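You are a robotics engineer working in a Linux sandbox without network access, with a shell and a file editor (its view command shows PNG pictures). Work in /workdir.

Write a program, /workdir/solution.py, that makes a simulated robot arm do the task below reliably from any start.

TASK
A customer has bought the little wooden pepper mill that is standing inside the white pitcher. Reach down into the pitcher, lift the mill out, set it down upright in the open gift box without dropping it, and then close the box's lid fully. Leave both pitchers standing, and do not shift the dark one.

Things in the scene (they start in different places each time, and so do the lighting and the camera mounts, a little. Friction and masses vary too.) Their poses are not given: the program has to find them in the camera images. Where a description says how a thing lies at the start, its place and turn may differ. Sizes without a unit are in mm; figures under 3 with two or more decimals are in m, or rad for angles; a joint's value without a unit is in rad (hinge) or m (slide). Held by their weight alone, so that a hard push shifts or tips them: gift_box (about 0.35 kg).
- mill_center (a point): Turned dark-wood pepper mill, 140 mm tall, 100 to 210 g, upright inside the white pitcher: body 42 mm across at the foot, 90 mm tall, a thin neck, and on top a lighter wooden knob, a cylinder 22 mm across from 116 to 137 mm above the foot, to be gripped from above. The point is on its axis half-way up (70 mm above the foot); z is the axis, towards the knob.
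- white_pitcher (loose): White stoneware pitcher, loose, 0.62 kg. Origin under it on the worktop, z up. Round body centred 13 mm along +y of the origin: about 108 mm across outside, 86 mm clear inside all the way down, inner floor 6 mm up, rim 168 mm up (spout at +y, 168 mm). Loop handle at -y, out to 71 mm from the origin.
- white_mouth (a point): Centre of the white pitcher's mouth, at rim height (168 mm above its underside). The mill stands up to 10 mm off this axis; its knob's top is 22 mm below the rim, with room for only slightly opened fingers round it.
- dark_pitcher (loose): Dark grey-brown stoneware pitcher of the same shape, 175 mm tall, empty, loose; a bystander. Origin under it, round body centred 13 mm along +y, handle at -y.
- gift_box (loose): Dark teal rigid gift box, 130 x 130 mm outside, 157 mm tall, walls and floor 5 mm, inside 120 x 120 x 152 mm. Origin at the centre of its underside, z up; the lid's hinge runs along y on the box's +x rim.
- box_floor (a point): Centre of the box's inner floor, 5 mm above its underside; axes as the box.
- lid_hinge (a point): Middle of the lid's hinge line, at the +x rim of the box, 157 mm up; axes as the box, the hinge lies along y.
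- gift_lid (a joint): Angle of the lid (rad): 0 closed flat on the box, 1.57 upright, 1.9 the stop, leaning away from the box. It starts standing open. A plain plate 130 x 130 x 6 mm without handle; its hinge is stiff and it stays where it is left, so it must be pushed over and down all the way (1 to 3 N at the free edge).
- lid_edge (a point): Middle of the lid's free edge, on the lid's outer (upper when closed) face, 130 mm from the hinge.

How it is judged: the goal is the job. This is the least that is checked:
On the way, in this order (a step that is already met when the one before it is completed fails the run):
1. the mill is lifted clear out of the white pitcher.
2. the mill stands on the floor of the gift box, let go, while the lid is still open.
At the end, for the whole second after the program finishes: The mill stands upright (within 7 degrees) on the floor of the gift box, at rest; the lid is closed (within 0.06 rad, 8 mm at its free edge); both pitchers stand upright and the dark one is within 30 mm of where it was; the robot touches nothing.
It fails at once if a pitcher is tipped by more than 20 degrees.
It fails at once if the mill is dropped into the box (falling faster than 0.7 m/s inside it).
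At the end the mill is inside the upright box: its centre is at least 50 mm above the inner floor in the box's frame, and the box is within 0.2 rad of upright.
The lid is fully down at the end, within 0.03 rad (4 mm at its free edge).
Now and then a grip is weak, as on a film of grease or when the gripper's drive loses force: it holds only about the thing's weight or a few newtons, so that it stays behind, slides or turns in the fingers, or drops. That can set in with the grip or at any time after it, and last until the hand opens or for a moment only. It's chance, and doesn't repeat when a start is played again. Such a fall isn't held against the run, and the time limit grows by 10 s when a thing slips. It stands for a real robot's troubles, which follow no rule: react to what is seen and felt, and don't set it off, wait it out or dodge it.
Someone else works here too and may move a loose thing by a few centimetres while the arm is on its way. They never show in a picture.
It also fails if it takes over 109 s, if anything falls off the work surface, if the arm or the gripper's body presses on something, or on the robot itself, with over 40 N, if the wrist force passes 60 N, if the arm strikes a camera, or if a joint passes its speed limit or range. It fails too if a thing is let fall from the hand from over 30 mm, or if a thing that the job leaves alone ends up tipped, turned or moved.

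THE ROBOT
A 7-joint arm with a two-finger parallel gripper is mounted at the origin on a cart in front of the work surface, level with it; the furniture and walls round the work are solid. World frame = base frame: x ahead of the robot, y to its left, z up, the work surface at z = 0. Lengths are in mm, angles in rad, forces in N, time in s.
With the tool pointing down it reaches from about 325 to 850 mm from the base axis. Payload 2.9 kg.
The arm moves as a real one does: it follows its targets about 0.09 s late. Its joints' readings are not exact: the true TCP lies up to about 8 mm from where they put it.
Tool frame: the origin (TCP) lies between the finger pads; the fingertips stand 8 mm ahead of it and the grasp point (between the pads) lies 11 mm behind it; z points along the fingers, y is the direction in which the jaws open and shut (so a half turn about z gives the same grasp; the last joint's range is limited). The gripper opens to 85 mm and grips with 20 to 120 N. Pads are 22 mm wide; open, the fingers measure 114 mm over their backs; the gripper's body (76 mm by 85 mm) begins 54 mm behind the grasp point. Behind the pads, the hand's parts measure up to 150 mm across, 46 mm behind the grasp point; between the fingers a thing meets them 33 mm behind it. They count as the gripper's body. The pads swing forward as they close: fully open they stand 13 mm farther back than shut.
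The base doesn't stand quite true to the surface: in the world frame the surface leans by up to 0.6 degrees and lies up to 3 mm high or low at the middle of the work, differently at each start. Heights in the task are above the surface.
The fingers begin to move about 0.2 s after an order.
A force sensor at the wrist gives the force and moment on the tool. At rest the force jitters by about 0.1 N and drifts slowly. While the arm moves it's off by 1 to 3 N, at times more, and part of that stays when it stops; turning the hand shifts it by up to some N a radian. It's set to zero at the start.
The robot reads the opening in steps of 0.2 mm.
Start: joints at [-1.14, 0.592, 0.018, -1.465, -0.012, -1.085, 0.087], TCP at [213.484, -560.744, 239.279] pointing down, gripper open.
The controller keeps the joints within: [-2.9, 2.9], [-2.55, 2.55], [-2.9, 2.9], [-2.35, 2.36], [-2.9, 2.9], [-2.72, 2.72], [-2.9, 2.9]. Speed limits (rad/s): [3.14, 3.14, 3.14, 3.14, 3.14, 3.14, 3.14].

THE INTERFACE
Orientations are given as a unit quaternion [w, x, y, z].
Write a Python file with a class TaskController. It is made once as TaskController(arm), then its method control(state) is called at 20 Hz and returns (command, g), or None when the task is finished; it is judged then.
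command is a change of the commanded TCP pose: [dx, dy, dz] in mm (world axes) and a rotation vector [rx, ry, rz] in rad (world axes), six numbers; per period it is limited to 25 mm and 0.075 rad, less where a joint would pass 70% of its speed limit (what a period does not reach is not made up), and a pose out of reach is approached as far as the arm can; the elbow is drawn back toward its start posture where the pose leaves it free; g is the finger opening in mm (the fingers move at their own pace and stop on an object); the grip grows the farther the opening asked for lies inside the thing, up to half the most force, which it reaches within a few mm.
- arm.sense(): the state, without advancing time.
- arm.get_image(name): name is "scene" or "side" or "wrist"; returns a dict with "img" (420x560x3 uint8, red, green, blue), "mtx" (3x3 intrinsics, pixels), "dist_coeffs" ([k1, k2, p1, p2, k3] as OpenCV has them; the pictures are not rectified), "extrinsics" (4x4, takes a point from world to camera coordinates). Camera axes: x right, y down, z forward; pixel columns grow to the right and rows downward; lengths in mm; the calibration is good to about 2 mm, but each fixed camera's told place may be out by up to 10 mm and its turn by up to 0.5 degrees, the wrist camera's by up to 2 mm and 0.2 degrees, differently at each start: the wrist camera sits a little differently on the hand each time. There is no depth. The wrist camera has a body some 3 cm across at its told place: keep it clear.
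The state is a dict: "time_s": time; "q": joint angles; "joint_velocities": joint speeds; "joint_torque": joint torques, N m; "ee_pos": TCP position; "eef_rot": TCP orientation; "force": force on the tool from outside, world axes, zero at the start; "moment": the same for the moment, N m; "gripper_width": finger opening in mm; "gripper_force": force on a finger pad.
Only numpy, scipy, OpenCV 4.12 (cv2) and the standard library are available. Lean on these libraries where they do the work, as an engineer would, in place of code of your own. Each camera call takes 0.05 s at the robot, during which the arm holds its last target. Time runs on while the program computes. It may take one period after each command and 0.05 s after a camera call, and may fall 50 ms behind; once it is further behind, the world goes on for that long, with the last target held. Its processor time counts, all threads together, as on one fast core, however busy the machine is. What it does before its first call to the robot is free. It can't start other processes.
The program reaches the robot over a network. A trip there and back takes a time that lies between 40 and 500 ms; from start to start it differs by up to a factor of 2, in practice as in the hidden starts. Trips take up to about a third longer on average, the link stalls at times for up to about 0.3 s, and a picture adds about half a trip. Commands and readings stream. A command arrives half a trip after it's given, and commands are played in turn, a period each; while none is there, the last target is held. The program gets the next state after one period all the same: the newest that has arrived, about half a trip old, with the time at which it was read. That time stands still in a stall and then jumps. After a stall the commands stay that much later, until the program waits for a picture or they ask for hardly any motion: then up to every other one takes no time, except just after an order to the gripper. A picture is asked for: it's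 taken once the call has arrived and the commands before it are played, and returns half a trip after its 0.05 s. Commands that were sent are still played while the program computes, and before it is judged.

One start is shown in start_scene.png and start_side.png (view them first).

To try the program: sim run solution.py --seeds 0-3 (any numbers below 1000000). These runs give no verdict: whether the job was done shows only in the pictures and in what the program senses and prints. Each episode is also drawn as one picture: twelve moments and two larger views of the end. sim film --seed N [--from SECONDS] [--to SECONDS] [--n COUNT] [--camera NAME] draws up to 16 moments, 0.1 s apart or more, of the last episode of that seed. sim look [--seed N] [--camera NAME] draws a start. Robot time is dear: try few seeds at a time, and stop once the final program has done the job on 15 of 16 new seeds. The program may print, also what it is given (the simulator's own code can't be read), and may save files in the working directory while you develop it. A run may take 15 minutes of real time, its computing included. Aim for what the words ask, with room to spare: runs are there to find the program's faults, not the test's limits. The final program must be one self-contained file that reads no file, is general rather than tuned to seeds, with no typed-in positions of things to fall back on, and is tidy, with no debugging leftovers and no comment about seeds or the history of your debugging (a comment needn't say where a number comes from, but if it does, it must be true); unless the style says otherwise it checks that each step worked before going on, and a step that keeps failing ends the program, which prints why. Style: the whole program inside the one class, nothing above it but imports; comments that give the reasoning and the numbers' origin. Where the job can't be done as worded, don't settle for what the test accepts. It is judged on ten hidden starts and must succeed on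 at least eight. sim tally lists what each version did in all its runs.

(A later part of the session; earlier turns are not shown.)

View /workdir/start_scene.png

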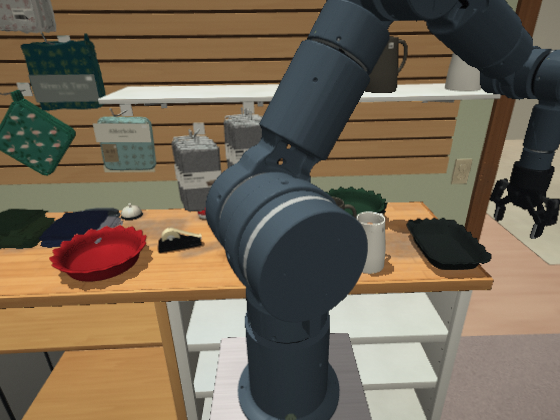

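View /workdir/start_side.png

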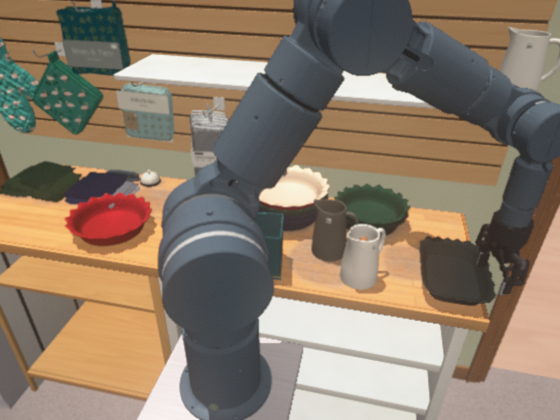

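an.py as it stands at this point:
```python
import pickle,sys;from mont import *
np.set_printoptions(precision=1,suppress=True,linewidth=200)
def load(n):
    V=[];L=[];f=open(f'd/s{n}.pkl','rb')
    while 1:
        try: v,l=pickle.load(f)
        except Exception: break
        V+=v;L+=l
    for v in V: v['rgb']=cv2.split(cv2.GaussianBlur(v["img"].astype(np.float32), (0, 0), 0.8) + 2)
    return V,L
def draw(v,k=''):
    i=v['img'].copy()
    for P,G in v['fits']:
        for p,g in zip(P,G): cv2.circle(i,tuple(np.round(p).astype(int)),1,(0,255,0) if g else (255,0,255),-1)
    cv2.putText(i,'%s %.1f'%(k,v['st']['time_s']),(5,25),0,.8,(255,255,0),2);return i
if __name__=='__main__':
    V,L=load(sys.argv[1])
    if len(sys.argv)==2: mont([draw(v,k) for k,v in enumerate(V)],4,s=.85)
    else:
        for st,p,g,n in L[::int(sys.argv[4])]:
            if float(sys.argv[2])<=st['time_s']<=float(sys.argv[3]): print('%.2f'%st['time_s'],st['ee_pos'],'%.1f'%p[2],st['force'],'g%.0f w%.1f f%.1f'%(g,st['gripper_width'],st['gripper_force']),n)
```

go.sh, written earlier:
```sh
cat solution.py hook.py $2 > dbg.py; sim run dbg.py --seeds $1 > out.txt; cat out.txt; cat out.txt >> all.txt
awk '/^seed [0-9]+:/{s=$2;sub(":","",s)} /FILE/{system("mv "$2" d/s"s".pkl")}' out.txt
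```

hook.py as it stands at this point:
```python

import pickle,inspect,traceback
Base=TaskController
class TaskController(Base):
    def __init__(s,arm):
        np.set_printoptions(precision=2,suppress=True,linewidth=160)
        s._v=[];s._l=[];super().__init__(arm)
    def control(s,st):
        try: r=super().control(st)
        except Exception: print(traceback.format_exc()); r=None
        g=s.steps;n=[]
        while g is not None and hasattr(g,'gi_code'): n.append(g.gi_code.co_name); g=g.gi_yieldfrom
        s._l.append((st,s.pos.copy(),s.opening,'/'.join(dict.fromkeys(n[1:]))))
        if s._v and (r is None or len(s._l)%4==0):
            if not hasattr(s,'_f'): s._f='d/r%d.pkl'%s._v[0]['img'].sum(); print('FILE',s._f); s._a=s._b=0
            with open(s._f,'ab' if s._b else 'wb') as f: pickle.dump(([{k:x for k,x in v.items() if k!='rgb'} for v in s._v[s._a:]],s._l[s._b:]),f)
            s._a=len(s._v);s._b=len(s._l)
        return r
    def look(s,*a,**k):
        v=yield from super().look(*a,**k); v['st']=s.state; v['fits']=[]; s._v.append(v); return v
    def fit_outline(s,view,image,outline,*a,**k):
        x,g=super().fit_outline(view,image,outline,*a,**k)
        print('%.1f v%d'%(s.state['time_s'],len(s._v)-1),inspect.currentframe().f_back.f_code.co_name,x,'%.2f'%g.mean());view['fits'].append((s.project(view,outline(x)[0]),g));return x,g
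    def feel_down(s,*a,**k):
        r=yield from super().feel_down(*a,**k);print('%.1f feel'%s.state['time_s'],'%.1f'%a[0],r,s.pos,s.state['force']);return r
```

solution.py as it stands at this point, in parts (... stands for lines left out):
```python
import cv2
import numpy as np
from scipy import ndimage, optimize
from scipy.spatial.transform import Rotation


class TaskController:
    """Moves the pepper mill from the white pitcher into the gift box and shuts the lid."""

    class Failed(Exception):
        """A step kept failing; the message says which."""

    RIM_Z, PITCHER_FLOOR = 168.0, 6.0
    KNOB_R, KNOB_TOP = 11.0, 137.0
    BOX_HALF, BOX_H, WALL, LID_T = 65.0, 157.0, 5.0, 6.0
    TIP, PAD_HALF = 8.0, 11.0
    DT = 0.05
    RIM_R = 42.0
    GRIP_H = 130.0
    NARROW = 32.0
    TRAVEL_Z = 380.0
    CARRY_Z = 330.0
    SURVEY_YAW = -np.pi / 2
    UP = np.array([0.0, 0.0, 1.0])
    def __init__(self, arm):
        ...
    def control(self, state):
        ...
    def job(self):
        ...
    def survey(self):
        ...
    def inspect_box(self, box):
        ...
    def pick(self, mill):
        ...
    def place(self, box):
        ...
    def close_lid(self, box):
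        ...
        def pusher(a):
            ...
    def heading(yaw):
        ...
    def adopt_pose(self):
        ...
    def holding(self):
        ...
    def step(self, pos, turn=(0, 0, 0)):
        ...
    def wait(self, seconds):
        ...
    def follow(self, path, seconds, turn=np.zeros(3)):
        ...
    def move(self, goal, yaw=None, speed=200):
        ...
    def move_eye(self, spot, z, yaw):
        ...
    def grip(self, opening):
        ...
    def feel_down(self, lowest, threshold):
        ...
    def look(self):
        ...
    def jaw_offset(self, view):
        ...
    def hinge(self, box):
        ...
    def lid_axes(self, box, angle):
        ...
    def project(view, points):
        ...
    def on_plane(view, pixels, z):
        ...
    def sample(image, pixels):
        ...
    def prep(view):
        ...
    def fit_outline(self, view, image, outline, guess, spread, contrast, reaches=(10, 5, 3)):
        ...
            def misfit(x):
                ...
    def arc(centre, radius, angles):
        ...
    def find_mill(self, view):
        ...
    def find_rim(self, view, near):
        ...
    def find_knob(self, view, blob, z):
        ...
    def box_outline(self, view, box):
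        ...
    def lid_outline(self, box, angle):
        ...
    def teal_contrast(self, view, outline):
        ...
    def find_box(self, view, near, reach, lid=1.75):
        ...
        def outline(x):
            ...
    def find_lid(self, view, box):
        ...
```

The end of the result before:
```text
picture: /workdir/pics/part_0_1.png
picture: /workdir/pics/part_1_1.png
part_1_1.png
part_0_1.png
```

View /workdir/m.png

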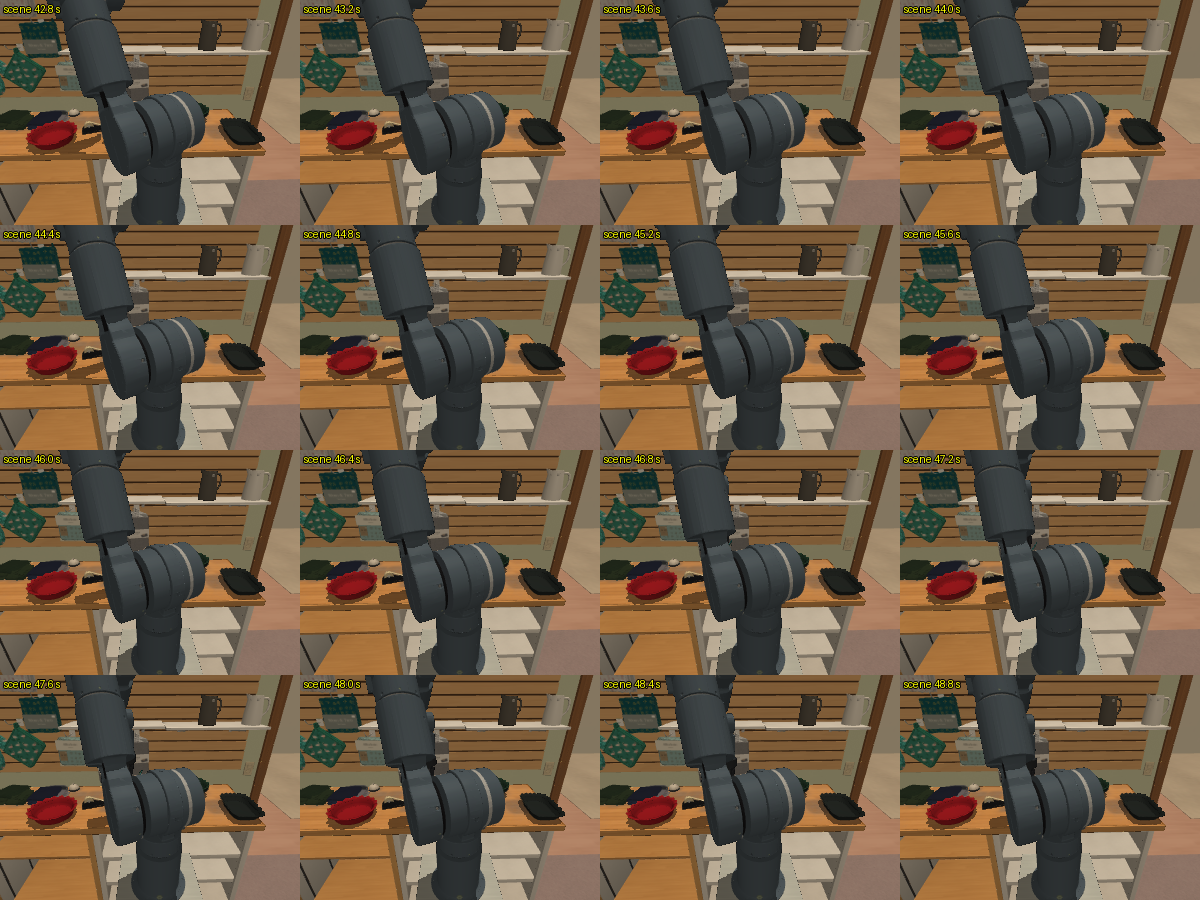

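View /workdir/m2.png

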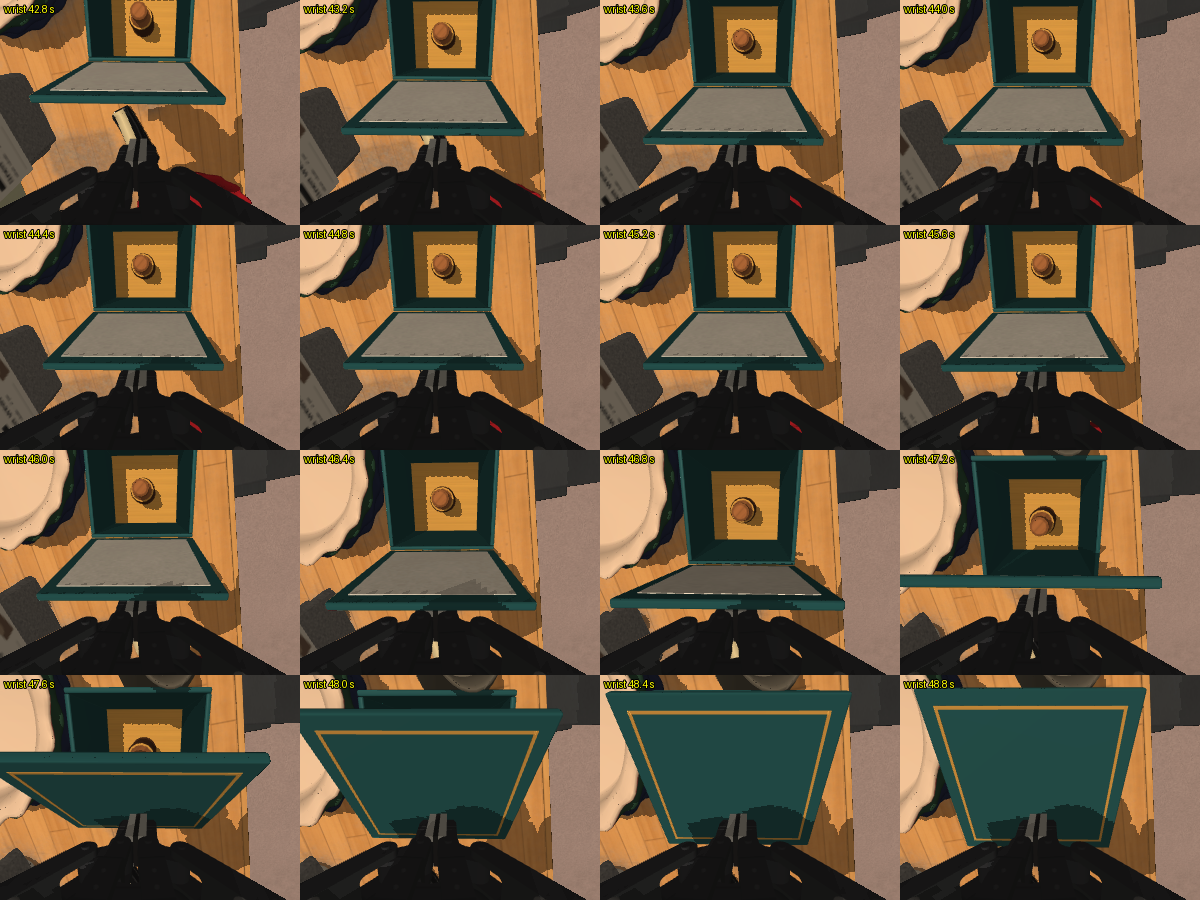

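```bash
cd /workdir; cp solution.py v1.py; cat > solution.py <<'E'
import cv2
import numpy as np
from scipy import ndimage, optimize
from scipy.spatial.transform import Rotation


class TaskController:
    """Moves the pepper mill from the white pitcher into the gift box and shuts the lid.

    The arm hides the work from both fixed cameras, so all is found with the wrist camera, by
    fitting the things' known outlines to the pictures. Each thing is looked at again just before
    it is touched: that cancels most of the joints' error and notices if someone has moved it.

    The job is a generator that yields one command per period. Units are mm, rad, N and s.
    A box is [x, y, z, yaw]: the centre of its underside and the heading of its hinge side.
    The hand's yaw is the heading of the tool's x axis, the side on which the camera sits.
    """

    class Failed(Exception):
        """The job cannot go on; the message says why."""

    class Slipped(Exception):
        """The mill has left the fingers."""

    # Sizes from the task description.
    RIM_Z, PITCHER_FLOOR = 168.0, 6.0
    KNOB_R, KNOB_TOP = 11.0, 137.0
    BOX_HALF, BOX_H, WALL, LID_T = 65.0, 157.0, 5.0, 6.0
    TIP = 8.0
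    DT = 0.05

    RIM_R = 42.0        # the white pitcher's rim as it measures in the wrist pictures
    GRIP_H = 130.0      # TCP above the mill's foot: 15 mm of knob between the pads
    NARROW = 32.0       # 5 mm free each side of the knob, and the fingers still fit the pitcher
    TRAVEL_Z = 380.0    # well above the open lid (157 + 130)
    CARRY_Z = 335.0     # the mill's foot passes 30 mm above the dark pitcher (175)
    VIEW_MAX_X = 515.0  # towels hang from about x = 625, and the open hand reaches 75 sideways
    SURVEY_YAW = -np.pi / 2  # camera on the right of the hand, away from the shelf and the lid
    UP = np.array([0.0, 0.0, 1.0])

    def __init__(self, arm):
        cv2.setNumThreads(1)
        self.arm = arm
        self.state = arm.sense()
        self.adopt_pose()
        self.opening = 85.0
        self.carrying = False
        self.eye_in_tool = None
        self.steps = self.job()

    def control(self, state):
        self.state = state
        return next(self.steps, None)

    # ------------------------------------------------------------------ the job

    def job(self):
        try:
            mill, box = yield from self.survey()
            box = yield from self.transfer(mill, box)
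            yield from self.close_lid(box)
            print("Done: the mill stands in the box and the lid is down.")
        except self.Failed as why:
            print("Stopped:", why)

    def survey(self):
        """Sweep along the free strip of counter between its front edge and the shelf."""
        yield from self.move([480, -290, self.TRAVEL_Z], self.down(self.SURVEY_YAW), 250)
        # The first reading is up to 4 mm off the arm's target; once it has moved and settled
        # the two agree.
        yield from self.wait(1.0)
        views = [(yield from self.look())]
        self.adopt_pose()
        for y in (-110, 215):
            yield from self.move([480, y, self.TRAVEL_Z], self.down(self.SURVEY_YAW), 250)
            views.append((yield from self.look()))

        sightings = []
        for view in views:
            blob = self.find_mill_in_pitcher(view)
            if blob is not None:
                spot = self.on_plane(view, blob.mean(0), 90)
                sightings.append((np.linalg.norm(spot - view["eye"]), spot))
        if not sightings:
            raise self.Failed("no mill in a white pitcher was seen")
        box, share = self.find_box(views[-1], self.pos, 133)
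        if share < 0.6:
            box, _ = yield from self.inspect_box(box)
        return min(sightings, key=lambda sighting: sighting[0])[1], box

    def transfer(self, mill, box):
        for _ in range(4):
            try:
                yield from self.pick_from_pitcher(mill)
                return (yield from self.place(box))
            except self.Slipped:
                print("The mill slipped from the fingers.")
                self.opening = self.NARROW
                yield from self.look()
                yield from self.move([*self.pos[:2], max(self.pos[2], 270)])
                yield from self.look()
                if np.linalg.norm((self.pos - mill)[:2]) > 60:
                    yield from self.move([*self.pos[:2], self.TRAVEL_Z])
                    self.opening = 85
                    yield from self.survey()
        raise self.Failed("the mill keeps slipping")

    def pick_from_pitcher(self, mill):
        """Grip the knob and lift the mill straight up through the middle of the mouth."""
        self.opening = self.NARROW
        # Straight down lies near the picture's top edge; 12 mm short, the whole rim is in view
        # and still hides the wider body below it.
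        short = 12 * self.heading(self.SURVEY_YAW)
        if self.pos[2] > self.CARRY_Z:
            yield from self.move_eye(mill + short, 320, self.SURVEY_YAW)
        for _ in range(6):
            yield from self.move_eye(mill + short, 270, self.SURVEY_YAW)
            view = yield from self.look()
            blob = self.find_mill_in_pitcher(view)
            if blob is None:
                continue
            # From above, the outline is that of the body's shoulder, about 80 mm up.
            mill = self.on_plane(view, blob.mean(0), 80)
            rim, share = self.find_rim(view, mill)
            if share < 0.35 or np.linalg.norm((mill + short - view["eye"])[:2]) > 12:
                continue
            foot = rim[2] - self.RIM_Z + self.PITCHER_FLOOR

            yield from self.move([*mill[:2], rim[2] + 22], self.down(self.roomiest_yaw(mill - rim)))
            view = yield from self.look()
            knob, share = self.find_knob(view, [*mill[:2], foot + self.KNOB_TOP], 6)
            if share < 0.6:
                continue
            above = np.r_[knob[:2], foot + self.GRIP_H + 20] - self.jaw_offset(view)
            yield from self.move(above, speed=40)
            blocked = yield from self.feel_down(foot + self.GRIP_H)
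            # Stopped up to 5 mm early, the pads still cover 10 mm of the knob.
            if blocked and self.pos[2] > foot + self.GRIP_H + 5:
                yield from self.move([*self.pos[:2], rim[2] + 30], speed=60)
                continue
            yield from self.grip()
            yield from self.move([*self.pos[:2], self.pos[2] + 10], speed=25)
            yield from self.move([*rim[:2], self.pos[2] + 15], speed=40)
            yield from self.move([*rim[:2], self.CARRY_Z], speed=120)
            return
        raise self.Failed("could not get the fingers round the knob in the pitcher")

    def roomiest_yaw(self, offset):
        """Jaws square to the mill's offset from the pitcher's axis leave both fingers room."""
        yaws = np.radians(np.arange(-150, 21, 5))  # within the last joint's range
        along_jaws = abs(offset[0] * np.sin(yaws) - offset[1] * np.cos(yaws))
        return yaws[np.argmin(along_jaws + 2 * abs(yaws - self.SURVEY_YAW))]

    def place(self, box):
        """Stand the mill on the box's floor: jaws along the hinge, camera away from the lid."""
        for reach in (63, 98, 98):
            yield from self.move([*(box[:3] - 15 * self.heading(box[3]))[:2], self.CARRY_Z],
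                                 self.down(box[3] - np.pi))
            seen, share = self.find_box((yield from self.look()), box, reach)
            if share > 0.45:
                break
        else:
            raise self.Failed("the box was not found again under the mill")
        # The mill hides part of the floor here, so the earlier height is the better one.
        box = np.r_[seen[:2], box[2], seen[3]]
        floor = box[2] + self.WALL
        yield from self.move([*box[:2], self.CARRY_Z - 15], self.down(box[3] - np.pi))
        # The mill may have slid up to 15 mm down the pads, and the height may be 5 mm off.
        yield from self.move([*box[:2], floor + self.GRIP_H + 20], speed=110)
        if not (yield from self.feel_down(floor + self.GRIP_H - 15)):
            raise self.Failed("the mill did not meet the box's floor")
        yield from self.release(42)
        yield from self.move([*self.pos[:2], 200], speed=70)
        _, share = self.find_knob((yield from self.look()), [*box[:2], floor + self.KNOB_TOP], 10)
        yield from self.move([*self.pos[:2], self.CARRY_Z])
        if share < 0.6:
            raise self.Failed("the mill does not stand where it was let go")
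        return box

    def inspect_box(self, box):
        """Measure the open box from above; returns it and the picture."""
        self.opening = 85.0
        for short, reach in ((30, 63), (55, 133), (10, 133)):
            spot = box[:3] - short * self.heading(box[3])
            yield from self.move_eye(spot, self.TRAVEL_Z, box[3] - np.pi, self.VIEW_MAX_X)
            view = yield from self.look()
            seen, share = self.find_box(view, box, reach)
            if share > 0.55:
                return seen, view
        raise self.Failed("the open gift box was not found")

    def close_lid(self, box):
        """Swing the lid well past upright, then press it down."""
        for _ in range(3):
            box, view = yield from self.inspect_box(box)
            yield from self.swing_lid(box, self.find_open_lid(view, box), 0.85)
            box, angle = yield from self.inspect_lid(box)
            if angle < 1.25:
                break
        else:
            raise self.Failed("the lid would not swing past upright")
        for _ in range(3):
            seated = yield from self.press_lid(box, angle)
            box, angle = yield from self.inspect_lid(box)
            # The hard stop is the fine check; the picture shows that it was the shut lid.
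            if seated and angle < 0.12:
                return
        raise self.Failed("the lid would not go fully down")

    def swing_lid(self, box, start, end):
        """Turn the lid about its hinge, held loosely between the fingers.

        A push on the upright lid slides the box away before the stiff hinge yields. With a
        finger on each face the hand gives a pure torque instead.
        """
        yaw = box[3] - np.pi / 2
        axis = self.heading(yaw)

        def pose(angle, radius):
            along, outward = self.lid_axes(box, angle)
            # 40 mm towards the robot from the lid's middle keeps the camera off the towels.
            return (self.hinge(box) - 40 * axis + radius * along + self.LID_T / 2 * outward,
                    Rotation.from_rotvec((np.pi / 2 - angle) * axis) * self.down(yaw))

        self.opening = self.NARROW
        yield from self.move(pose(start, 160)[0] + 25 * self.UP - 20 * axis, pose(start, 160)[1])
        yield from self.move(*pose(start, 150))
        # At radius 108 the lid's edge lies 30 mm up the pads, which is the torque's lever.
        yield from self.move(*pose(start, 108), speed=50)
        self.opening = self.LID_T + 0.5
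        yield from self.wait(0.7)
        # Creeping 3 mm inwards makes the pads' friction hold the box down, not lift it.
        yield from self.follow(lambda s: pose(start + s * (end - start), 108 - 3 * s), 3.0)
        yield from self.release(24)
        yield from self.move(*pose(end, 160), speed=70)

    def inspect_lid(self, box):
        """Measure the box and its lid's angle from above, once the lid has been swung over."""
        self.opening = 0.0
        yaw = box[3] - np.pi / 2
        spot = box[:3] + 35 * self.heading(yaw) + 20 * self.heading(box[3])
        yield from self.move_eye(spot, 350, yaw, self.VIEW_MAX_X - 15)
        return self.find_lowered_lid((yield from self.look()), box)

    def press_lid(self, box, angle):
        """Push the lid down with shut fingers; returns whether it met a stop at the rim."""
        down = self.down(box[3] - np.pi / 2)

        def pose(angle):
            along, outward = self.lid_axes(box, angle)
            # The shut fingertips touch the lid with their front edge, some 7 mm off the axis.
            return (self.hinge(box) + 108 * along + self.LID_T * outward + self.TIP * self.UP
                    + 7 * self.heading(box[3]) - 20 * self.heading(box[3] - np.pi / 2), down)

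        start, end = angle + 0.2, 0.09  # 22 mm before the lid, and 10 mm before it is shut
        yield from self.move(pose(start)[0] + 20 * self.UP, down)
        yield from self.move(*pose(start))
        yield from self.follow(lambda s: pose(start + s * (end - start)), 0.8 + 2 * start)
        shut = pose(0.0)[0][2]
        seated = (yield from self.feel_down(shut - 12)) and self.pos[2] < shut + 9
        yield from self.move(self.pos + 40 * self.UP, speed=70)
        return seated

    # ------------------------------------------------------------------ motion

    @staticmethod
    def heading(yaw):
        return np.stack([np.cos(yaw), np.sin(yaw), np.zeros_like(yaw)], -1)

    @staticmethod
    def down(yaw):
        return Rotation.from_euler("xz", [np.pi, yaw])

    def adopt_pose(self):
        """Commands are changes, so the target they add up to is kept in pos and rot."""
        self.pos = np.array(self.state["ee_pos"], float)
        self.rot = Rotation.from_quat(self.state["eef_rot"], scalar_first=True)

    def step(self, pos, rot):
        """One period's command towards a pose, with the grip and the wrist force watched."""
        # On the knob the fingers read 19 mm or more; without it they shut.
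        if self.carrying and self.state["gripper_width"] < 12:
            self.carrying = False
            raise self.Slipped
        command = np.r_[pos - self.pos, (rot * self.rot.inv()).as_rotvec()]
        self.pos, self.rot = pos, rot
        return command, self.opening

    def wait(self, seconds):
        for _ in range(round(seconds / self.DT)):
            yield self.step(self.pos, self.rot)

    def follow(self, path, seconds):
        """Run along path(0..1) with least jerk: the arm rings after harder starts and stops."""
        for t in np.linspace(0, 1, int(seconds / self.DT) + 2)[1:]:
            yield self.step(*path(t ** 3 * (10 - 15 * t + 6 * t ** 2)))

    def move(self, pos, rot=None, speed=200):
        """Go straight to a pose at a mean speed; the peak is 1.9 times the mean."""
        start, start_rot = self.pos, self.rot
        shift = np.array(pos, float) - start
        turn = np.zeros(3) if rot is None else (rot * start_rot.inv()).as_rotvec()
        length = np.linalg.norm(shift)
        # At most 1 m/s^2, and a peak turn under the 0.075 rad allowed per period.
        seconds = max(length / speed, np.sqrt(length / 170), np.linalg.norm(turn) / 0.75, 0.2)
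        yield from self.follow(
            lambda s: (start + s * shift, Rotation.from_rotvec(s * turn) * start_rot), seconds)

    def move_eye(self, spot, z, yaw, max_x=np.inf):
        """Put the camera straight above a spot, with the TCP at height z."""
        x, y, _ = spot - self.down(yaw).apply(self.eye_in_tool)
        yield from self.move([min(x, max_x), y, z], self.down(yaw), 250)

    def grip(self):
        self.opening = 0.0
        yield from self.wait(0.7)
        self.carrying = True

    def release(self, opening):
        self.carrying = False
        self.opening = opening
        yield from self.wait(0.55)

    def feel_down(self, lowest):
        """Creep down until 2.5 N push back; returns whether they did before z = lowest."""
        yield from self.wait(0.6)
        forces = []
        for _ in range(4):
            yield self.step(self.pos, self.rot)
            forces.append(self.state["force"][2])
        # The sensor's offset stays under 3 N; more than that is a contact already.
        free = min(np.mean(forces), 3.0)
        while self.pos[2] > lowest:
            height = self.state["ee_pos"][2]
            if self.state["force"][2] - free > 2.5:
                yield self.step(np.r_[self.pos[:2], height + 0.5], self.rot)
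                return True
            # News of a contact comes some 0.4 s late. Keeping the target within 3 mm of the
            # last reading bounds the overshoot, also when the link stalls.
            advance = 0.35 if height - self.pos[2] < 3 else 0.04
            yield self.step(self.pos - advance * self.UP, self.rot)
        return False

    def look(self):
        """Let the arm come to rest and take a wrist picture."""
        yield from self.wait(0.35)
        view = self.arm.get_image("wrist")
        self.state = self.arm.sense()
        view["tcp"] = np.array(self.state["ee_pos"])
        view["eye"] = np.linalg.inv(view["extrinsics"])[:3, 3]
        # Smoothed and lifted off zero, so that ratios of colours are steady in the dark.
        view["rgb"] = cv2.split(cv2.GaussianBlur(view["img"].astype(np.float32), (0, 0), 0.8) + 2)
        self.eye_in_tool = self.rot.inv().apply(view["eye"] - view["tcp"])
        return view

    # ------------------------------------------------------------------ vision tools

    @staticmethod
    def project(view, points):
        """Pixels of world points in an array of any shape (the lens distorts radially only)."""
        cam = points @ view["extrinsics"][:3, :3].T + view["extrinsics"][:3, 3]
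        uv = cam[..., :2] / cam[..., 2:]
        r2 = np.minimum((uv ** 2).sum(-1, keepdims=True), 1.5)  # far points must not fold back in
        k1, k2 = view["dist_coeffs"][:2]
        return uv * (1 + k1 * r2 + k2 * r2 ** 2) * np.diag(view["mtx"])[:2] + view["mtx"][:2, 2]

    @staticmethod
    def on_plane(view, pixel, z):
        """Where a pixel's ray meets the level plane at height z."""
        uv = cv2.undistortPoints(np.array([[pixel]], float), view["mtx"], view["dist_coeffs"])
        ray = np.r_[uv[0, 0], 1] @ view["extrinsics"][:3, :3]
        return view["eye"] + ray * (z - view["eye"][2]) / ray[2]

    @staticmethod
    def sample(image, pixels):
        return ndimage.map_coordinates(image, [pixels[..., 1], pixels[..., 0]], order=1,
                                       mode="nearest")

    def contrast(self, view, image, outline, inset, outset):
        """How much higher an image is just inside an outline than just outside it."""
        points, _, outward = outline
        return (self.sample(image, self.project(view, points - inset * outward))
                - self.sample(image, self.project(view, points + outset * outward))).mean(-1)

    def fit_outline(self, view, image, outline, guess, spread, min_slope, reaches):
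        """Fit a model to edges at which the image rises outwards.

        outline(x) gives world points on the edges, with directions along and outwards. Each
        round seeks the edges within one of the reaches (pixels) and solves for x, which is
        expected within about `spread` of the guess. Returns x and the share of points that fit.
        """
        x = guess = np.array(guess, float)
        for reach in reaches:
            points, along, outward = outline(x)
            pixels = self.project(view, points)
            normal = (self.project(view, points + along) - pixels)[:, ::-1] * [1, -1]
            side = ((self.project(view, points + outward) - pixels) * normal).sum(1, keepdims=True)
            normal *= np.sign(side) / (np.linalg.norm(normal, axis=1, keepdims=True) + 1e-9)
            steps = np.arange(-reach, reach + 0.1, 0.25)
            probes = pixels[:, None] + steps[:, None] * normal[:, None]
            slope = (self.sample(image, probes + normal[:, None])
                     - self.sample(image, probes - normal[:, None])) / 2
            seen = slope.max(1) > min_slope
            edges = pixels + steps[slope.argmax(1), None] * normal

            def gaps(x):
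                return ((self.project(view, outline(x)[0]) - edges) * normal).sum(1)

            x = optimize.least_squares(lambda x: np.r_[gaps(x) * seen, (x - guess) / spread], x,
                                       loss="cauchy", f_scale=reach / 4, x_scale=spread,
                                       max_nfev=15).x
        return x, np.mean(seen & (abs(gaps(x)) < 1.8))

    # ------------------------------------------------------------------ pitcher and mill

    def arc(self, centre, radius, angles):
        outward = self.heading(angles)
        return centre[..., None, :] + radius * outward, np.cross(self.UP, outward), outward

    def find_mill_in_pitcher(self, view):
        """Pixels of the mill, a brown island in the pitcher's grey, or None."""
        red, _, blue = view["rgb"]
        # In light and in shade, blue/red is over 0.8 on the stoneware and under 0.6 on wood.
        coloured = ((blue < 0.68 * red) | (blue < 42)).astype(np.uint8)
        coloured = cv2.morphologyEx(coloured, cv2.MORPH_OPEN, np.ones((5, 5), np.uint8))
        _, labels, stats, _ = cv2.connectedComponentsWithStats(coloured)
        areas = stats[:, cv2.CC_STAT_AREA] * ((view["eye"][2] - 90) / view["mtx"][0, 0]) ** 2
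        for label in np.argsort(-areas):
            # The mill covers 1400 mm^2 seen end on, more at a slant.
            if 600 < areas[label] < 4500 and np.median((blue / red)[labels == label]) < 0.62:
                return np.argwhere(labels == label)[:, ::-1]
        return None

    def find_rim(self, view, mill):
        """Centre of the pitcher's mouth, seen from above; its size gives its height."""
        red, _, blue = view["rgb"]
        grey = np.clip((blue / red - 0.55) / 0.3, 0, 1) * np.clip((blue - 30) / 30, 0, 1)

        def outline(centre):
            return self.arc(centre, self.RIM_R, np.radians(np.arange(0, 360, 4)))

        grid = np.mgrid[-24:25:2, -24:25:2, 0:1].reshape(3, -1).T + [*mill[:2], self.RIM_Z]
        guess = grid[self.contrast(view, grey, outline(grid), 2.5, 2.5).argmax()]
        return self.fit_outline(view, -grey, outline, guess, [20, 20, 10], 0.08, (5, 3, 2))

    def find_knob(self, view, near, reach):
        """Centre of the knob's top, at a known height, from the far side of its outline."""
        red, _, blue = view["rgb"]
        brown = np.clip((0.9 - blue / red) / 0.4, 0, 1)
        away = near - view["eye"]
        angles = np.arctan2(away[1], away[0]) + np.linspace(-1.4, 1.4, 30)
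        grid = np.mgrid[-reach:reach + 1, -reach:reach + 1, 0:1].reshape(3, -1).T + near
        guess = grid[self.contrast(view, brown, self.arc(grid, self.KNOB_R, angles), 1, 1).argmax()]
        xy, share = self.fit_outline(
            view, -brown, lambda xy: self.arc(np.r_[xy, near[2]], self.KNOB_R, angles),
            guess[:2], [10, 10], 0.1, (4, 3))
        return np.r_[xy, near[2]], share

    def jaw_offset(self, view):
        """How far to the side of the told TCP the camera sees the middle of the jaws."""
        across, along = self.rot.apply([[0, 1, 0], [1, 0, 0]])
        sides = np.repeat([1, -1], 8)[:, None] * across
        tips = (view["tcp"] - self.TIP * self.UP + sides * self.state["gripper_width"] / 2
                + np.tile(np.linspace(-8, 1, 8), 2)[:, None] * along)
        (shift, _), share = self.fit_outline(
            view, view["rgb"][0], lambda x: (tips + x[0] * across + x[1] * sides, along, -sides),
            [0, 0], [3, 3], 4, (10, 5, 3))
        return across * (shift if share > 0.7 else 0.0)

    # ------------------------------------------------------------------ box and lid

    def hinge(self, box):
        return box[..., :3] + self.BOX_HALF * self.heading(box[..., 3]) + self.BOX_H * self.UP

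    def lid_axes(self, box, angle):
        """Directions from the hinge to the lid's free edge, and out of its outer face."""
        back = self.heading(box[..., 3])
        return (np.sin(angle) * self.UP - np.cos(angle) * back,
                np.sin(angle) * back + np.cos(angle) * self.UP)

    def box_outline(self, view, box):
        """Dark-to-bright edges of the open box: three outer sides, four round the gold floor."""
        outward = self.heading(box[..., 3, None] + np.repeat([1, 2, 3, 0, 1, 2, 3], 7) * np.pi / 2)
        along = np.cross(self.UP, outward)
        inner = np.arange(49) >= 21
        half = np.where(inner, self.BOX_HALF - self.WALL, self.BOX_HALF)
        # The side of a wall that the camera is on decides whether its top or its foot is the edge.
        within = ((view["eye"] - box[..., None, :3]) * outward).sum(-1) < half
        height = np.where(inner != within, self.BOX_H, inner * self.WALL)
        offset = np.tile(np.linspace(-50, 50, 7), 7) * np.where(inner & ~within, 0.5, 1)
        points = (box[..., None, :3] + half[:, None] * outward + offset[..., None] * along
                  + height[..., None] * self.UP)
        return points, along, np.where(inner, -1, 1)[:, None] * outward

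    def lid_outline(self, box, angle, edges=3):
        """The lid's two side edges, its free edge and, as the fourth, its hinge edge."""
        along, outward = (axis[..., None, :] for axis in self.lid_axes(box, angle))
        across = np.cross(along, outward)
        centre = self.hinge(box)[..., None, :] + self.BOX_HALF * along + self.LID_T / 2 * outward
        normal = np.concatenate([across, -across, along, -along][:edges], -2).repeat(7, -2)
        tangent = np.cross(outward, normal)
        offset = np.tile(np.linspace(-48, 48, 7), edges)[:, None]
        return centre + self.BOX_HALF * normal + offset * tangent, tangent, normal

    @staticmethod
    def teal(view):
        """1 on the box, 0 on wood and gold (green/red under 0.8), widened for a coarse search."""
        red, green, _ = view["rgb"]
        teal = np.clip((green / red - 0.78) / 0.17, 0, 1) * ((red < 45) | (green > 1.15 * red))
        return cv2.blur(cv2.dilate(teal, np.ones((5, 5))), (3, 3))

    def find_box(self, view, near, reach):
        """The open box within `reach` of a spot, its hinge within 45 degrees of the left side."""
        red, teal = view["rgb"][0], self.teal(view)
        grid = np.mgrid[-reach:reach + 1:7, -reach:reach + 1:7, 0:1, -0.78:0.8:0.13]
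        grid = grid.reshape(4, -1).T + [near[0], near[1], 0, np.pi / 2]
        dark = cv2.erode(red, np.ones((9, 9)))
        for side in (-np.pi / 2, np.pi / 2):  # to save time, drop poses with a bright side wall
            wall = grid[:, :3] + 62 * self.heading(grid[:, 3] + side) + self.BOX_H * self.UP
            grid = grid[np.argsort(self.sample(dark, self.project(view, wall)))[:len(grid) // 2]]
        # The lid, midway between upright and its stop, counts too, or it passes for the box.
        score = (self.contrast(view, teal, self.box_outline(view, grid), 2.5, 9)
                 + self.contrast(view, teal, self.lid_outline(grid, 1.75), 2.5, 9) / 2)

        def outline(x):
            # x[4] is the pixel or two by which bright areas bleed into the dark walls.
            points, along, outward = self.box_outline(view, x[:4])
            mm_per_pixel = (view["eye"][2] - points[:, 2:]) / view["mtx"][0, 0]
            return points - x[4] * mm_per_pixel * outward, along, outward

        fits = [self.fit_outline(view, np.minimum(red, 110), outline, [*guess, 1.5],
                                 [30, 30, 6, 0.3, 1], 4, (10, 5, 3))
                for guess in grid[np.argsort(-score)[:3]]]
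        x, share = max(fits, key=lambda fit: fit[1])
        return x[:4], share if abs(x[2]) < 15 else 0.0  # it must stand on the counter

    def find_open_lid(self, view, box):
        """Angle of the lid while it stands open."""
        teal = self.teal(view)
        guess = max(np.arange(1.2, 2, 0.04),
                    key=lambda a: self.contrast(view, teal, self.lid_outline(box, a), 2.5, 6))
        (angle,), share = self.fit_outline(
            view, np.minimum(view["rgb"][0], 110), lambda x: self.lid_outline(box, x[0]),
            [guess], [0.3], 4, (8, 5))
        if share < 0.2:
            raise self.Failed("the open lid was not found")
        return angle

    def find_lowered_lid(self, view, box):
        """The box and the lid's angle, from the lid's outer face; upright if that is not seen."""
        red, green, _ = view["rgb"]
        teal = np.clip((green / red - 0.8) / 0.4, 0, 1)
        grid = np.mgrid[-48:49:4, -48:49:4, 0:1, -0.1:0.11:0.1].reshape(4, -1).T + box
        angles = np.arange(0, 1.4, 0.1)
        score = [self.contrast(view, teal, self.lid_outline(grid, a, 4), 3, 4) for a in angles]
        best_angle, best = np.unravel_index(np.argmax(score), np.shape(score))
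        x, share = self.fit_outline(
            view, -teal, lambda x: self.lid_outline(x[:4], x[4], 4),
            [*grid[best], angles[best_angle]], [10, 10, 0.3, 0.2, 0.3], 0.08, (8, 5, 3))
        return (np.r_[x[:2], box[2], x[3]], x[4]) if share > 0.45 else (box, np.pi / 2)
E
python3 - <<'E'
s=open('hook.py').read()
s=s.replace("""        print('%.1f v%d'%(s.state['time_s'],len(s._v)-1),inspect.currentframe().f_back.f_code.co_name,x,'%.2f'%g.mean());view['fits'].append((s.project(view,outline(x)[0]),g));return x,g""",
"""        n=inspect.currentframe().f_back.f_code.co_name
        if n not in('find_box','<listcomp>') or not view['fits']: print('%.1f v%d'%(s.state['time_s'],len(s._v)-1),n,x,'%.2f'%g)
        P=s.project(view,outline(x)[0]);view['fits'].append((P,[1]*len(P)));return x,g""")
open('hook.py','w').write(s)
E
sh go.sh 1; python3 an.py 1;  python3 an.py 1 30 70 4 | grep -E "swing|press"
```

View /workdir/m.png

```text
seed 1: ran (68.55 s, 0.84 s of it while the program computed)
  peaks (forces smoothed over 0.04 s; joint_speed as a share of its limit): {'wrist_N': 30.19, 'joint_speed': 0.69}
  printed:
    FILE d/r65823207.pkl
    7.4 v2 find_box [520.42 163.37  -3.89   1.41   1.27] 1.00
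    10.6 v3 find_rim [ 440.02 -201.47  167.02] 0.74
    12.7 v4 find_knob [ 431.26 -196.45] 1.00
    12.7 v4 jaw_offset [1.21 0.1 ] 1.00
    17.3 feel 135.0 False [ 431.95 -195.46  134.99] [ 0.52  0.59 -0.15]
    The mill slipped from the fingers.
    23.6 v7 find_rim [ 440.05 -201.55  166.97] 0.76
    25.6 v8 find_knob [ 432.41 -196.07] 1.00
    25.6 v8 jaw_offset [-0.59  0.17] 1.00
    30.7 feel 135.0 False [ 432.02 -196.53  134.93] [0.19 0.79 0.02]
    36.4 v9 find_box [520.29 163.58  -8.56   1.41   0.66] 0.80
    42.6 feel 116.1 True [520.29 163.58 133.34] [-0.9   0.77  6.61]
    45.0 v10 find_knob [523.14 165.34] 0.80
    47.3 v11 find_box [520.51 162.93  -3.06   1.4    1.42] 0.94
    47.3 v11 find_open_lid [1.71] 0.62
    57.9 v12 find_lowered_lid [516.18 155.05  -3.29   1.41   0.61] 0.68
    64.5 feel 155.7 True [490.91 123.62 167.4 ] [-1.85  1.29 13.15]
    66.9 v13 find_lowered_lid [523.36 153.62  -3.33   1.44  -0.03] 1.00
    Done: the mill stands in the box and the lid is down.
seed 1 drawn, picture: /workdir/pics/film_14_1.png
1 run
47.50 [514.6 203.2 380.1] 379.9 [-0.3 -0.4  0.3] g32 w85.0 f0.0 close_lid/swing_lid/move/follow
47.66 [514.6 203.2 380.1] 378.5 [-0.3 -0.4  0.2] g32 w85.0 f0.0 close_lid/swing_lid/move/follow
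47.90 [514.6 203.7 380.1] 375.0 [-0.  -0.2  0.3] g32 w78.4 f0.0 close_lid/swing_lid/move/follow
48.08 [514.4 205.5 380.3] 369.3 [ 0.5 -1.1  0.3] g32 w52.5 f0.0 close_lid/swing_lid/move/follow
48.29 [511.1 211.8 378.7] 362.2 [ 0.  -0.2  0.3] g32 w32.0 f0.0 close_lid/swing_lid/move/follow
48.49 [506.2 219.6 374.5] 354.5 [-0.7 -0.1  0.6] g32 w32.0 f0.0 close_lid/swing_lid/move/follow
48.68 [500.4 228.5 369.2] 347.3 [ 0.4 -0.6 -1. ] g32 w32.0 f0.0 close_lid/swing_lid/move/follow
48.88 [494.5 236.8 362.8] 341.7 [ 0.6 -0.   0.8] g32 w32.0 f0.0 close_lid/swing_lid/move/follow
49.08 [488.  244.  356.2] 338.2 [ 0.6 -0.5  0.8] g32 w32.0 f0.0 close_lid/swing_lid/move/follow
49.24 [481.9 249.5 351.5] 336.8 [ 1.4  0.5 -0.7] g32 w32.0 f0.0 close_lid/swing_lid/move/follow
49.42 [477.  254.4 347.7] 336.4 [ 1.1  0.6 -0.3] g32 w32.0 f0.0 close_lid/swing_lid/move/follow
49.70 [474.5 262.7 345.1] 319.2 [0.7 0.1 0. ] g32 w32.0 f0.0 close_lid/swing_lid/move/follow
49.88 [475.  261.2 339.3] 302.1 [0.4 0.6 0.2] g32 w32.0 f0.0 close_lid/swing_lid/move/follow
50.09 [482.4 259.4 328. ] 300.0 [1.3 1.2 0.8] g32 w32.0 f0.0 close_lid/swing_lid/move/follow
50.29 [493.2 258.9 301.9] 287.7 [ 0.1  1.5 -0.7] g32 w32.0 f0.0 close_lid/swing_lid/move/follow
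50.48 [495.3 254.7 299.5] 270.2 [0.8 0.3 1.2] g32 w32.0 f0.0 close_lid/swing_lid/move/follow
50.70 [496.9 255.9 294.7] 260.8 [0.6 1.4 1. ] g32 w32.0 f0.0 close_lid/swing_lid/move/follow
50.90 [494.5 252.8 273.6] 260.2 [1.2 1.7 0.7] g6 w32.0 f0.0 close_lid/swing_lid/wait
51.09 [493.8 251.1 261.1] 260.2 [ 0.8  1.4 -0.3] g6 w32.0 f0.0 close_lid/swing_lid/wait
51.27 [493.5 250.7 259.9] 260.2 [ 0.2  1.3 -0.3] g6 w32.0 f0.0 close_lid/swing_lid/wait
51.47 [492.1 249.7 259.3] 260.2 [ 0.3  1.3 -0.1] g6 w18.7 f0.0 close_lid/swing_lid/wait
51.67 [492.2 249.7 258.9] 260.2 [0.4 0.5 0. ] g6 w6.4 f0.1 close_lid/swing_lid/follow
51.90 [493.6 250.7 259.9] 260.4 [0.3 0.5 0.1] g6 w6.4 f0.2 close_lid/swing_lid/follow
52.07 [493.8 250.8 260.1] 260.8 [ 0.4  0.6 -0.1] g6 w6.4 f0.1 close_lid/swing_lid/follow
52.29 [495.  251.4 259.6] 261.1 [-0.1  0.   1.1] g6 w6.4 f0.4 close_lid/swing_lid/follow
52.50 [495.3 252.8 259.3] 261.1 [ 0.3  0.6 13.4] g6 w6.6 f13.7 close_lid/swing_lid/follow
52.62 [494.8 249.8 259.7] 260.4 [ 0.8 -0.8 11.1] g6 w6.6 f15.6 close_lid/swing_lid/follow
52.90 [493.  240.1 260.6] 258.4 [-2.1  0.5 12.6] g6 w6.6 f14.4 close_lid/swing_lid/follow
53.10 [492.2 234.4 260.6] 255.3 [-4.3  0.4 19.3] g6 w6.6 f10.7 close_lid/swing_lid/follow
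53.27 [490.7 223.  259.5] 251.2 [-0.4  1.9  1.3] g6 w6.4 f0.6 close_lid/swing_lid/follow
53.48 [489.3 210.6 257.7] 246.6 [-1.1  1.5  3.4] g6 w6.4 f2.0 close_lid/swing_lid/follow
53.65 [487.9 201.1 254.9] 242.2 [-0.3  1.4  1.2] g6 w6.4 f0.6 close_lid/swing_lid/follow
53.87 [486.4 189.9 250.5] 238.5 [-0.2  0.7 -0.1] g6 w6.4 f0.4 close_lid/swing_lid/follow
54.10 [491.1 177.6 249.6] 236.1 [ 0.3 -1.  -2. ] g6 w6.6 f8.2 close_lid/swing_lid/follow
54.27 [489.7 171.7 244.9] 234.9 [ 0.1  1.6 -1. ] g6 w6.4 f3.7 close_lid/swing_lid/follow
54.49 [488.9 166.3 240.3] 234.6 [-0.3 -0.1  1.7] g6 w6.4 f1.7 close_lid/swing_lid/follow
54.69 [485.7 165.6 237.5] 234.6 [0.8 0.3 1.3] g24 w6.4 f0.9 close_lid/swing_lid/release/wait
54.90 [481.6 166.3 234.9] 234.6 [0.9 0.6 0.7] g24 w6.4 f0.3 close_lid/swing_lid/release/wait
55.10 [480.7 166.7 234.8] 234.6 [ 0.6  0.3 -0.7] g24 w6.4 f0.8 close_lid/swing_lid/release/wait
55.25 [480.2 167.4 234.9] 238.8 [ 0.1  0.8 -0.1] g24 w13.7 f0.0 close_lid/swing_lid/move/follow
55.50 [479.9 167.7 234.7] 255.2 [0.4 1.  0.1] g24 w23.9 f0.0 close_lid/swing_lid/move/follow
55.67 [479.6 165.8 234.5] 271.6 [0.3 0.9 0.2] g24 w23.9 f0.0 close_lid/swing_lid/move/follow
55.87 [473.5 165.2 236.7] 275.9 [-0.2  1.5 -0.6] g24 w23.9 f0.0 close_lid/swing_lid/move/follow
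57.30 [488.  190.5 352.6] 349.8 [1.  2.2 0.1] g0 w0.0 f0.0 close_lid/press_lid/move/follow
58.33 [487.7 195.5 349.5] 331.9 [0.5 1.3 0.3] g0 w0.0 f0.0 close_lid/press_lid/move/follow
58.50 [487.3 195.8 349.3] 291.2 [0.1 1.3 0.2] g0 w0.0 f0.0 close_lid/press_lid/move/follow
58.72 [490.6 191.5 340.4] 265.5 [ 2.5 -0.1  2.2] g0 w0.0 f0.0 close_lid/press_lid/move/follow
58.90 [491.8 179.4 302.9] 261.0 [ 1.2  2.3 -0.5] g0 w0.0 f0.0 close_lid/press_lid/move/follow
59.12 [494.3 163.6 266.1] 244.3 [ 0.4  0.7 -0.4] g0 w0.0 f0.0 close_lid/press_lid/move/follow
59.31 [496.2 160.9 263. ] 243.8 [0.8 1.1 0.8] g0 w0.0 f0.0 close_lid/press_lid/follow
59.50 [496.1 158.4 249.1] 242.7 [0.7 0.7 1.3] g0 w-0.0 f0.4 close_lid/press_lid/follow
59.72 [495.7 156.2 241.9] 239.8 [0.2 1.6 0.5] g0 w-0.0 f0.1 close_lid/press_lid/follow
59.92 [495.6 155.6 242.1] 234.6 [0.7 0.7 0.2] g0 w0.0 f0.0 close_lid/press_lid/follow
60.12 [496.7 155.1 241.7] 227.2 [0.1 1.  0.3] g0 w0.0 f0.1 close_lid/press_lid/follow
60.31 [494.6 151.9 236.1] 217.8 [1.4 0.4 0.6] g0 w-0.0 f0.4 close_lid/press_lid/follow
60.52 [492.7 147.9 228.5] 207.4 [0.2 0.9 0.9] g0 w-0.0 f0.4 close_lid/press_lid/follow
60.73 [492.  139.7 219.4] 197.2 [-0.1  1.7  1.1] g0 w-0.0 f0.4 close_lid/press_lid/follow
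60.90 [491.5 133.4 210.4] 188.4 [-0.   1.8  0.9] g0 w-0.0 f0.3 close_lid/press_lid/follow
61.10 [490.9 128.4 199.9] 182.1 [-0.4  1.8  0.8] g0 w-0.0 f0.3 close_lid/press_lid/follow
61.29 [490.4 125.3 190.8] 178.5 [-0.   1.1  0.7] g0 w-0.0 f0.3 close_lid/press_lid/follow
61.52 [490.  123.3 182.4] 177.4 [-0.3  0.9  0.7] g0 w-0.0 f0.3 close_lid/press_lid/follow
61.69 [490.1 122.5 178.8] 177.4 [-0.   1.1  0.5] g0 w-0.0 f0.3 close_lid/press_lid/feel_down/wait
61.92 [490.3 121.6 176.8] 177.4 [0.3 1.5 0.9] g0 w-0.0 f0.2 close_lid/press_lid/feel_down/wait
62.10 [490.2 120.8 176.5] 177.4 [0.5 1.2 0.8] g0 w-0.0 f0.2 close_lid/press_lid/feel_down/wait
62.28 [490.  120.1 176.3] 177.4 [0.7 1.6 0.7] g0 w-0.0 f0.2 close_lid/press_lid/feel_down
62.50 [489.3 120.7 176. ] 176.7 [0.7 0.4 0.4] g0 w0.0 f0.3 close_lid/press_lid/feel_down
62.73 [488.7 121.6 175.8] 175.3 [0.9 0.4 0.5] g0 w0.0 f0.3 close_lid/press_lid/feel_down
62.91 [488.4 121.8 175.6] 173.9 [1.3 0.7 0.5] g0 w0.0 f0.3 close_lid/press_lid/feel_down
63.08 [487.8 121.6 174.5] 172.5 [1.  0.7 0.6] g0 w-0.0 f0.3 close_lid/press_lid/feel_down
63.30 [488.5 121.8 173. ] 171.1 [0.4 0.6 0.5] g0 w0.0 f0.3 close_lid/press_lid/feel_down
63.52 [490.1 122.4 172.1] 169.7 [-0.1  0.4  0.6] g0 w0.0 f0.3 close_lid/press_lid/feel_down
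63.73 [490.6 122.5 171. ] 168.3 [0.1 0.4 0.8] g0 w0.0 f0.3 close_lid/press_lid/feel_down
63.92 [491.1 122.7 169.8] 166.9 [0.3 0.9 0.7] g0 w0.0 f0.3 close_lid/press_lid/feel_down
64.09 [491.5 122.9 168.7] 165.5 [0.3 0.6 0.7] g0 w0.0 f0.3 close_lid/press_lid/feel_down
64.28 [491.9 123.  167.6] 164.4 [-0.1  0.3  1. ] g0 w0.0 f0.3 close_lid/press_lid/feel_down
64.49 [492.3 123.  166.8] 167.6 [-1.8  1.3 13.1] g0 w0.0 f6.4 close_lid/press_lid/move/follow
64.69 [492.3 122.9 166.5] 181.3 [-5.2  2.1 26.8] g0 w0.0 f13.0 close_lid/press_lid/move/follow
64.90 [492.4 122.9 166.5] 203.3 [-5.5  2.7 28.6] g0 w0.0 f14.0 close_lid/press_lid/move/follow
```

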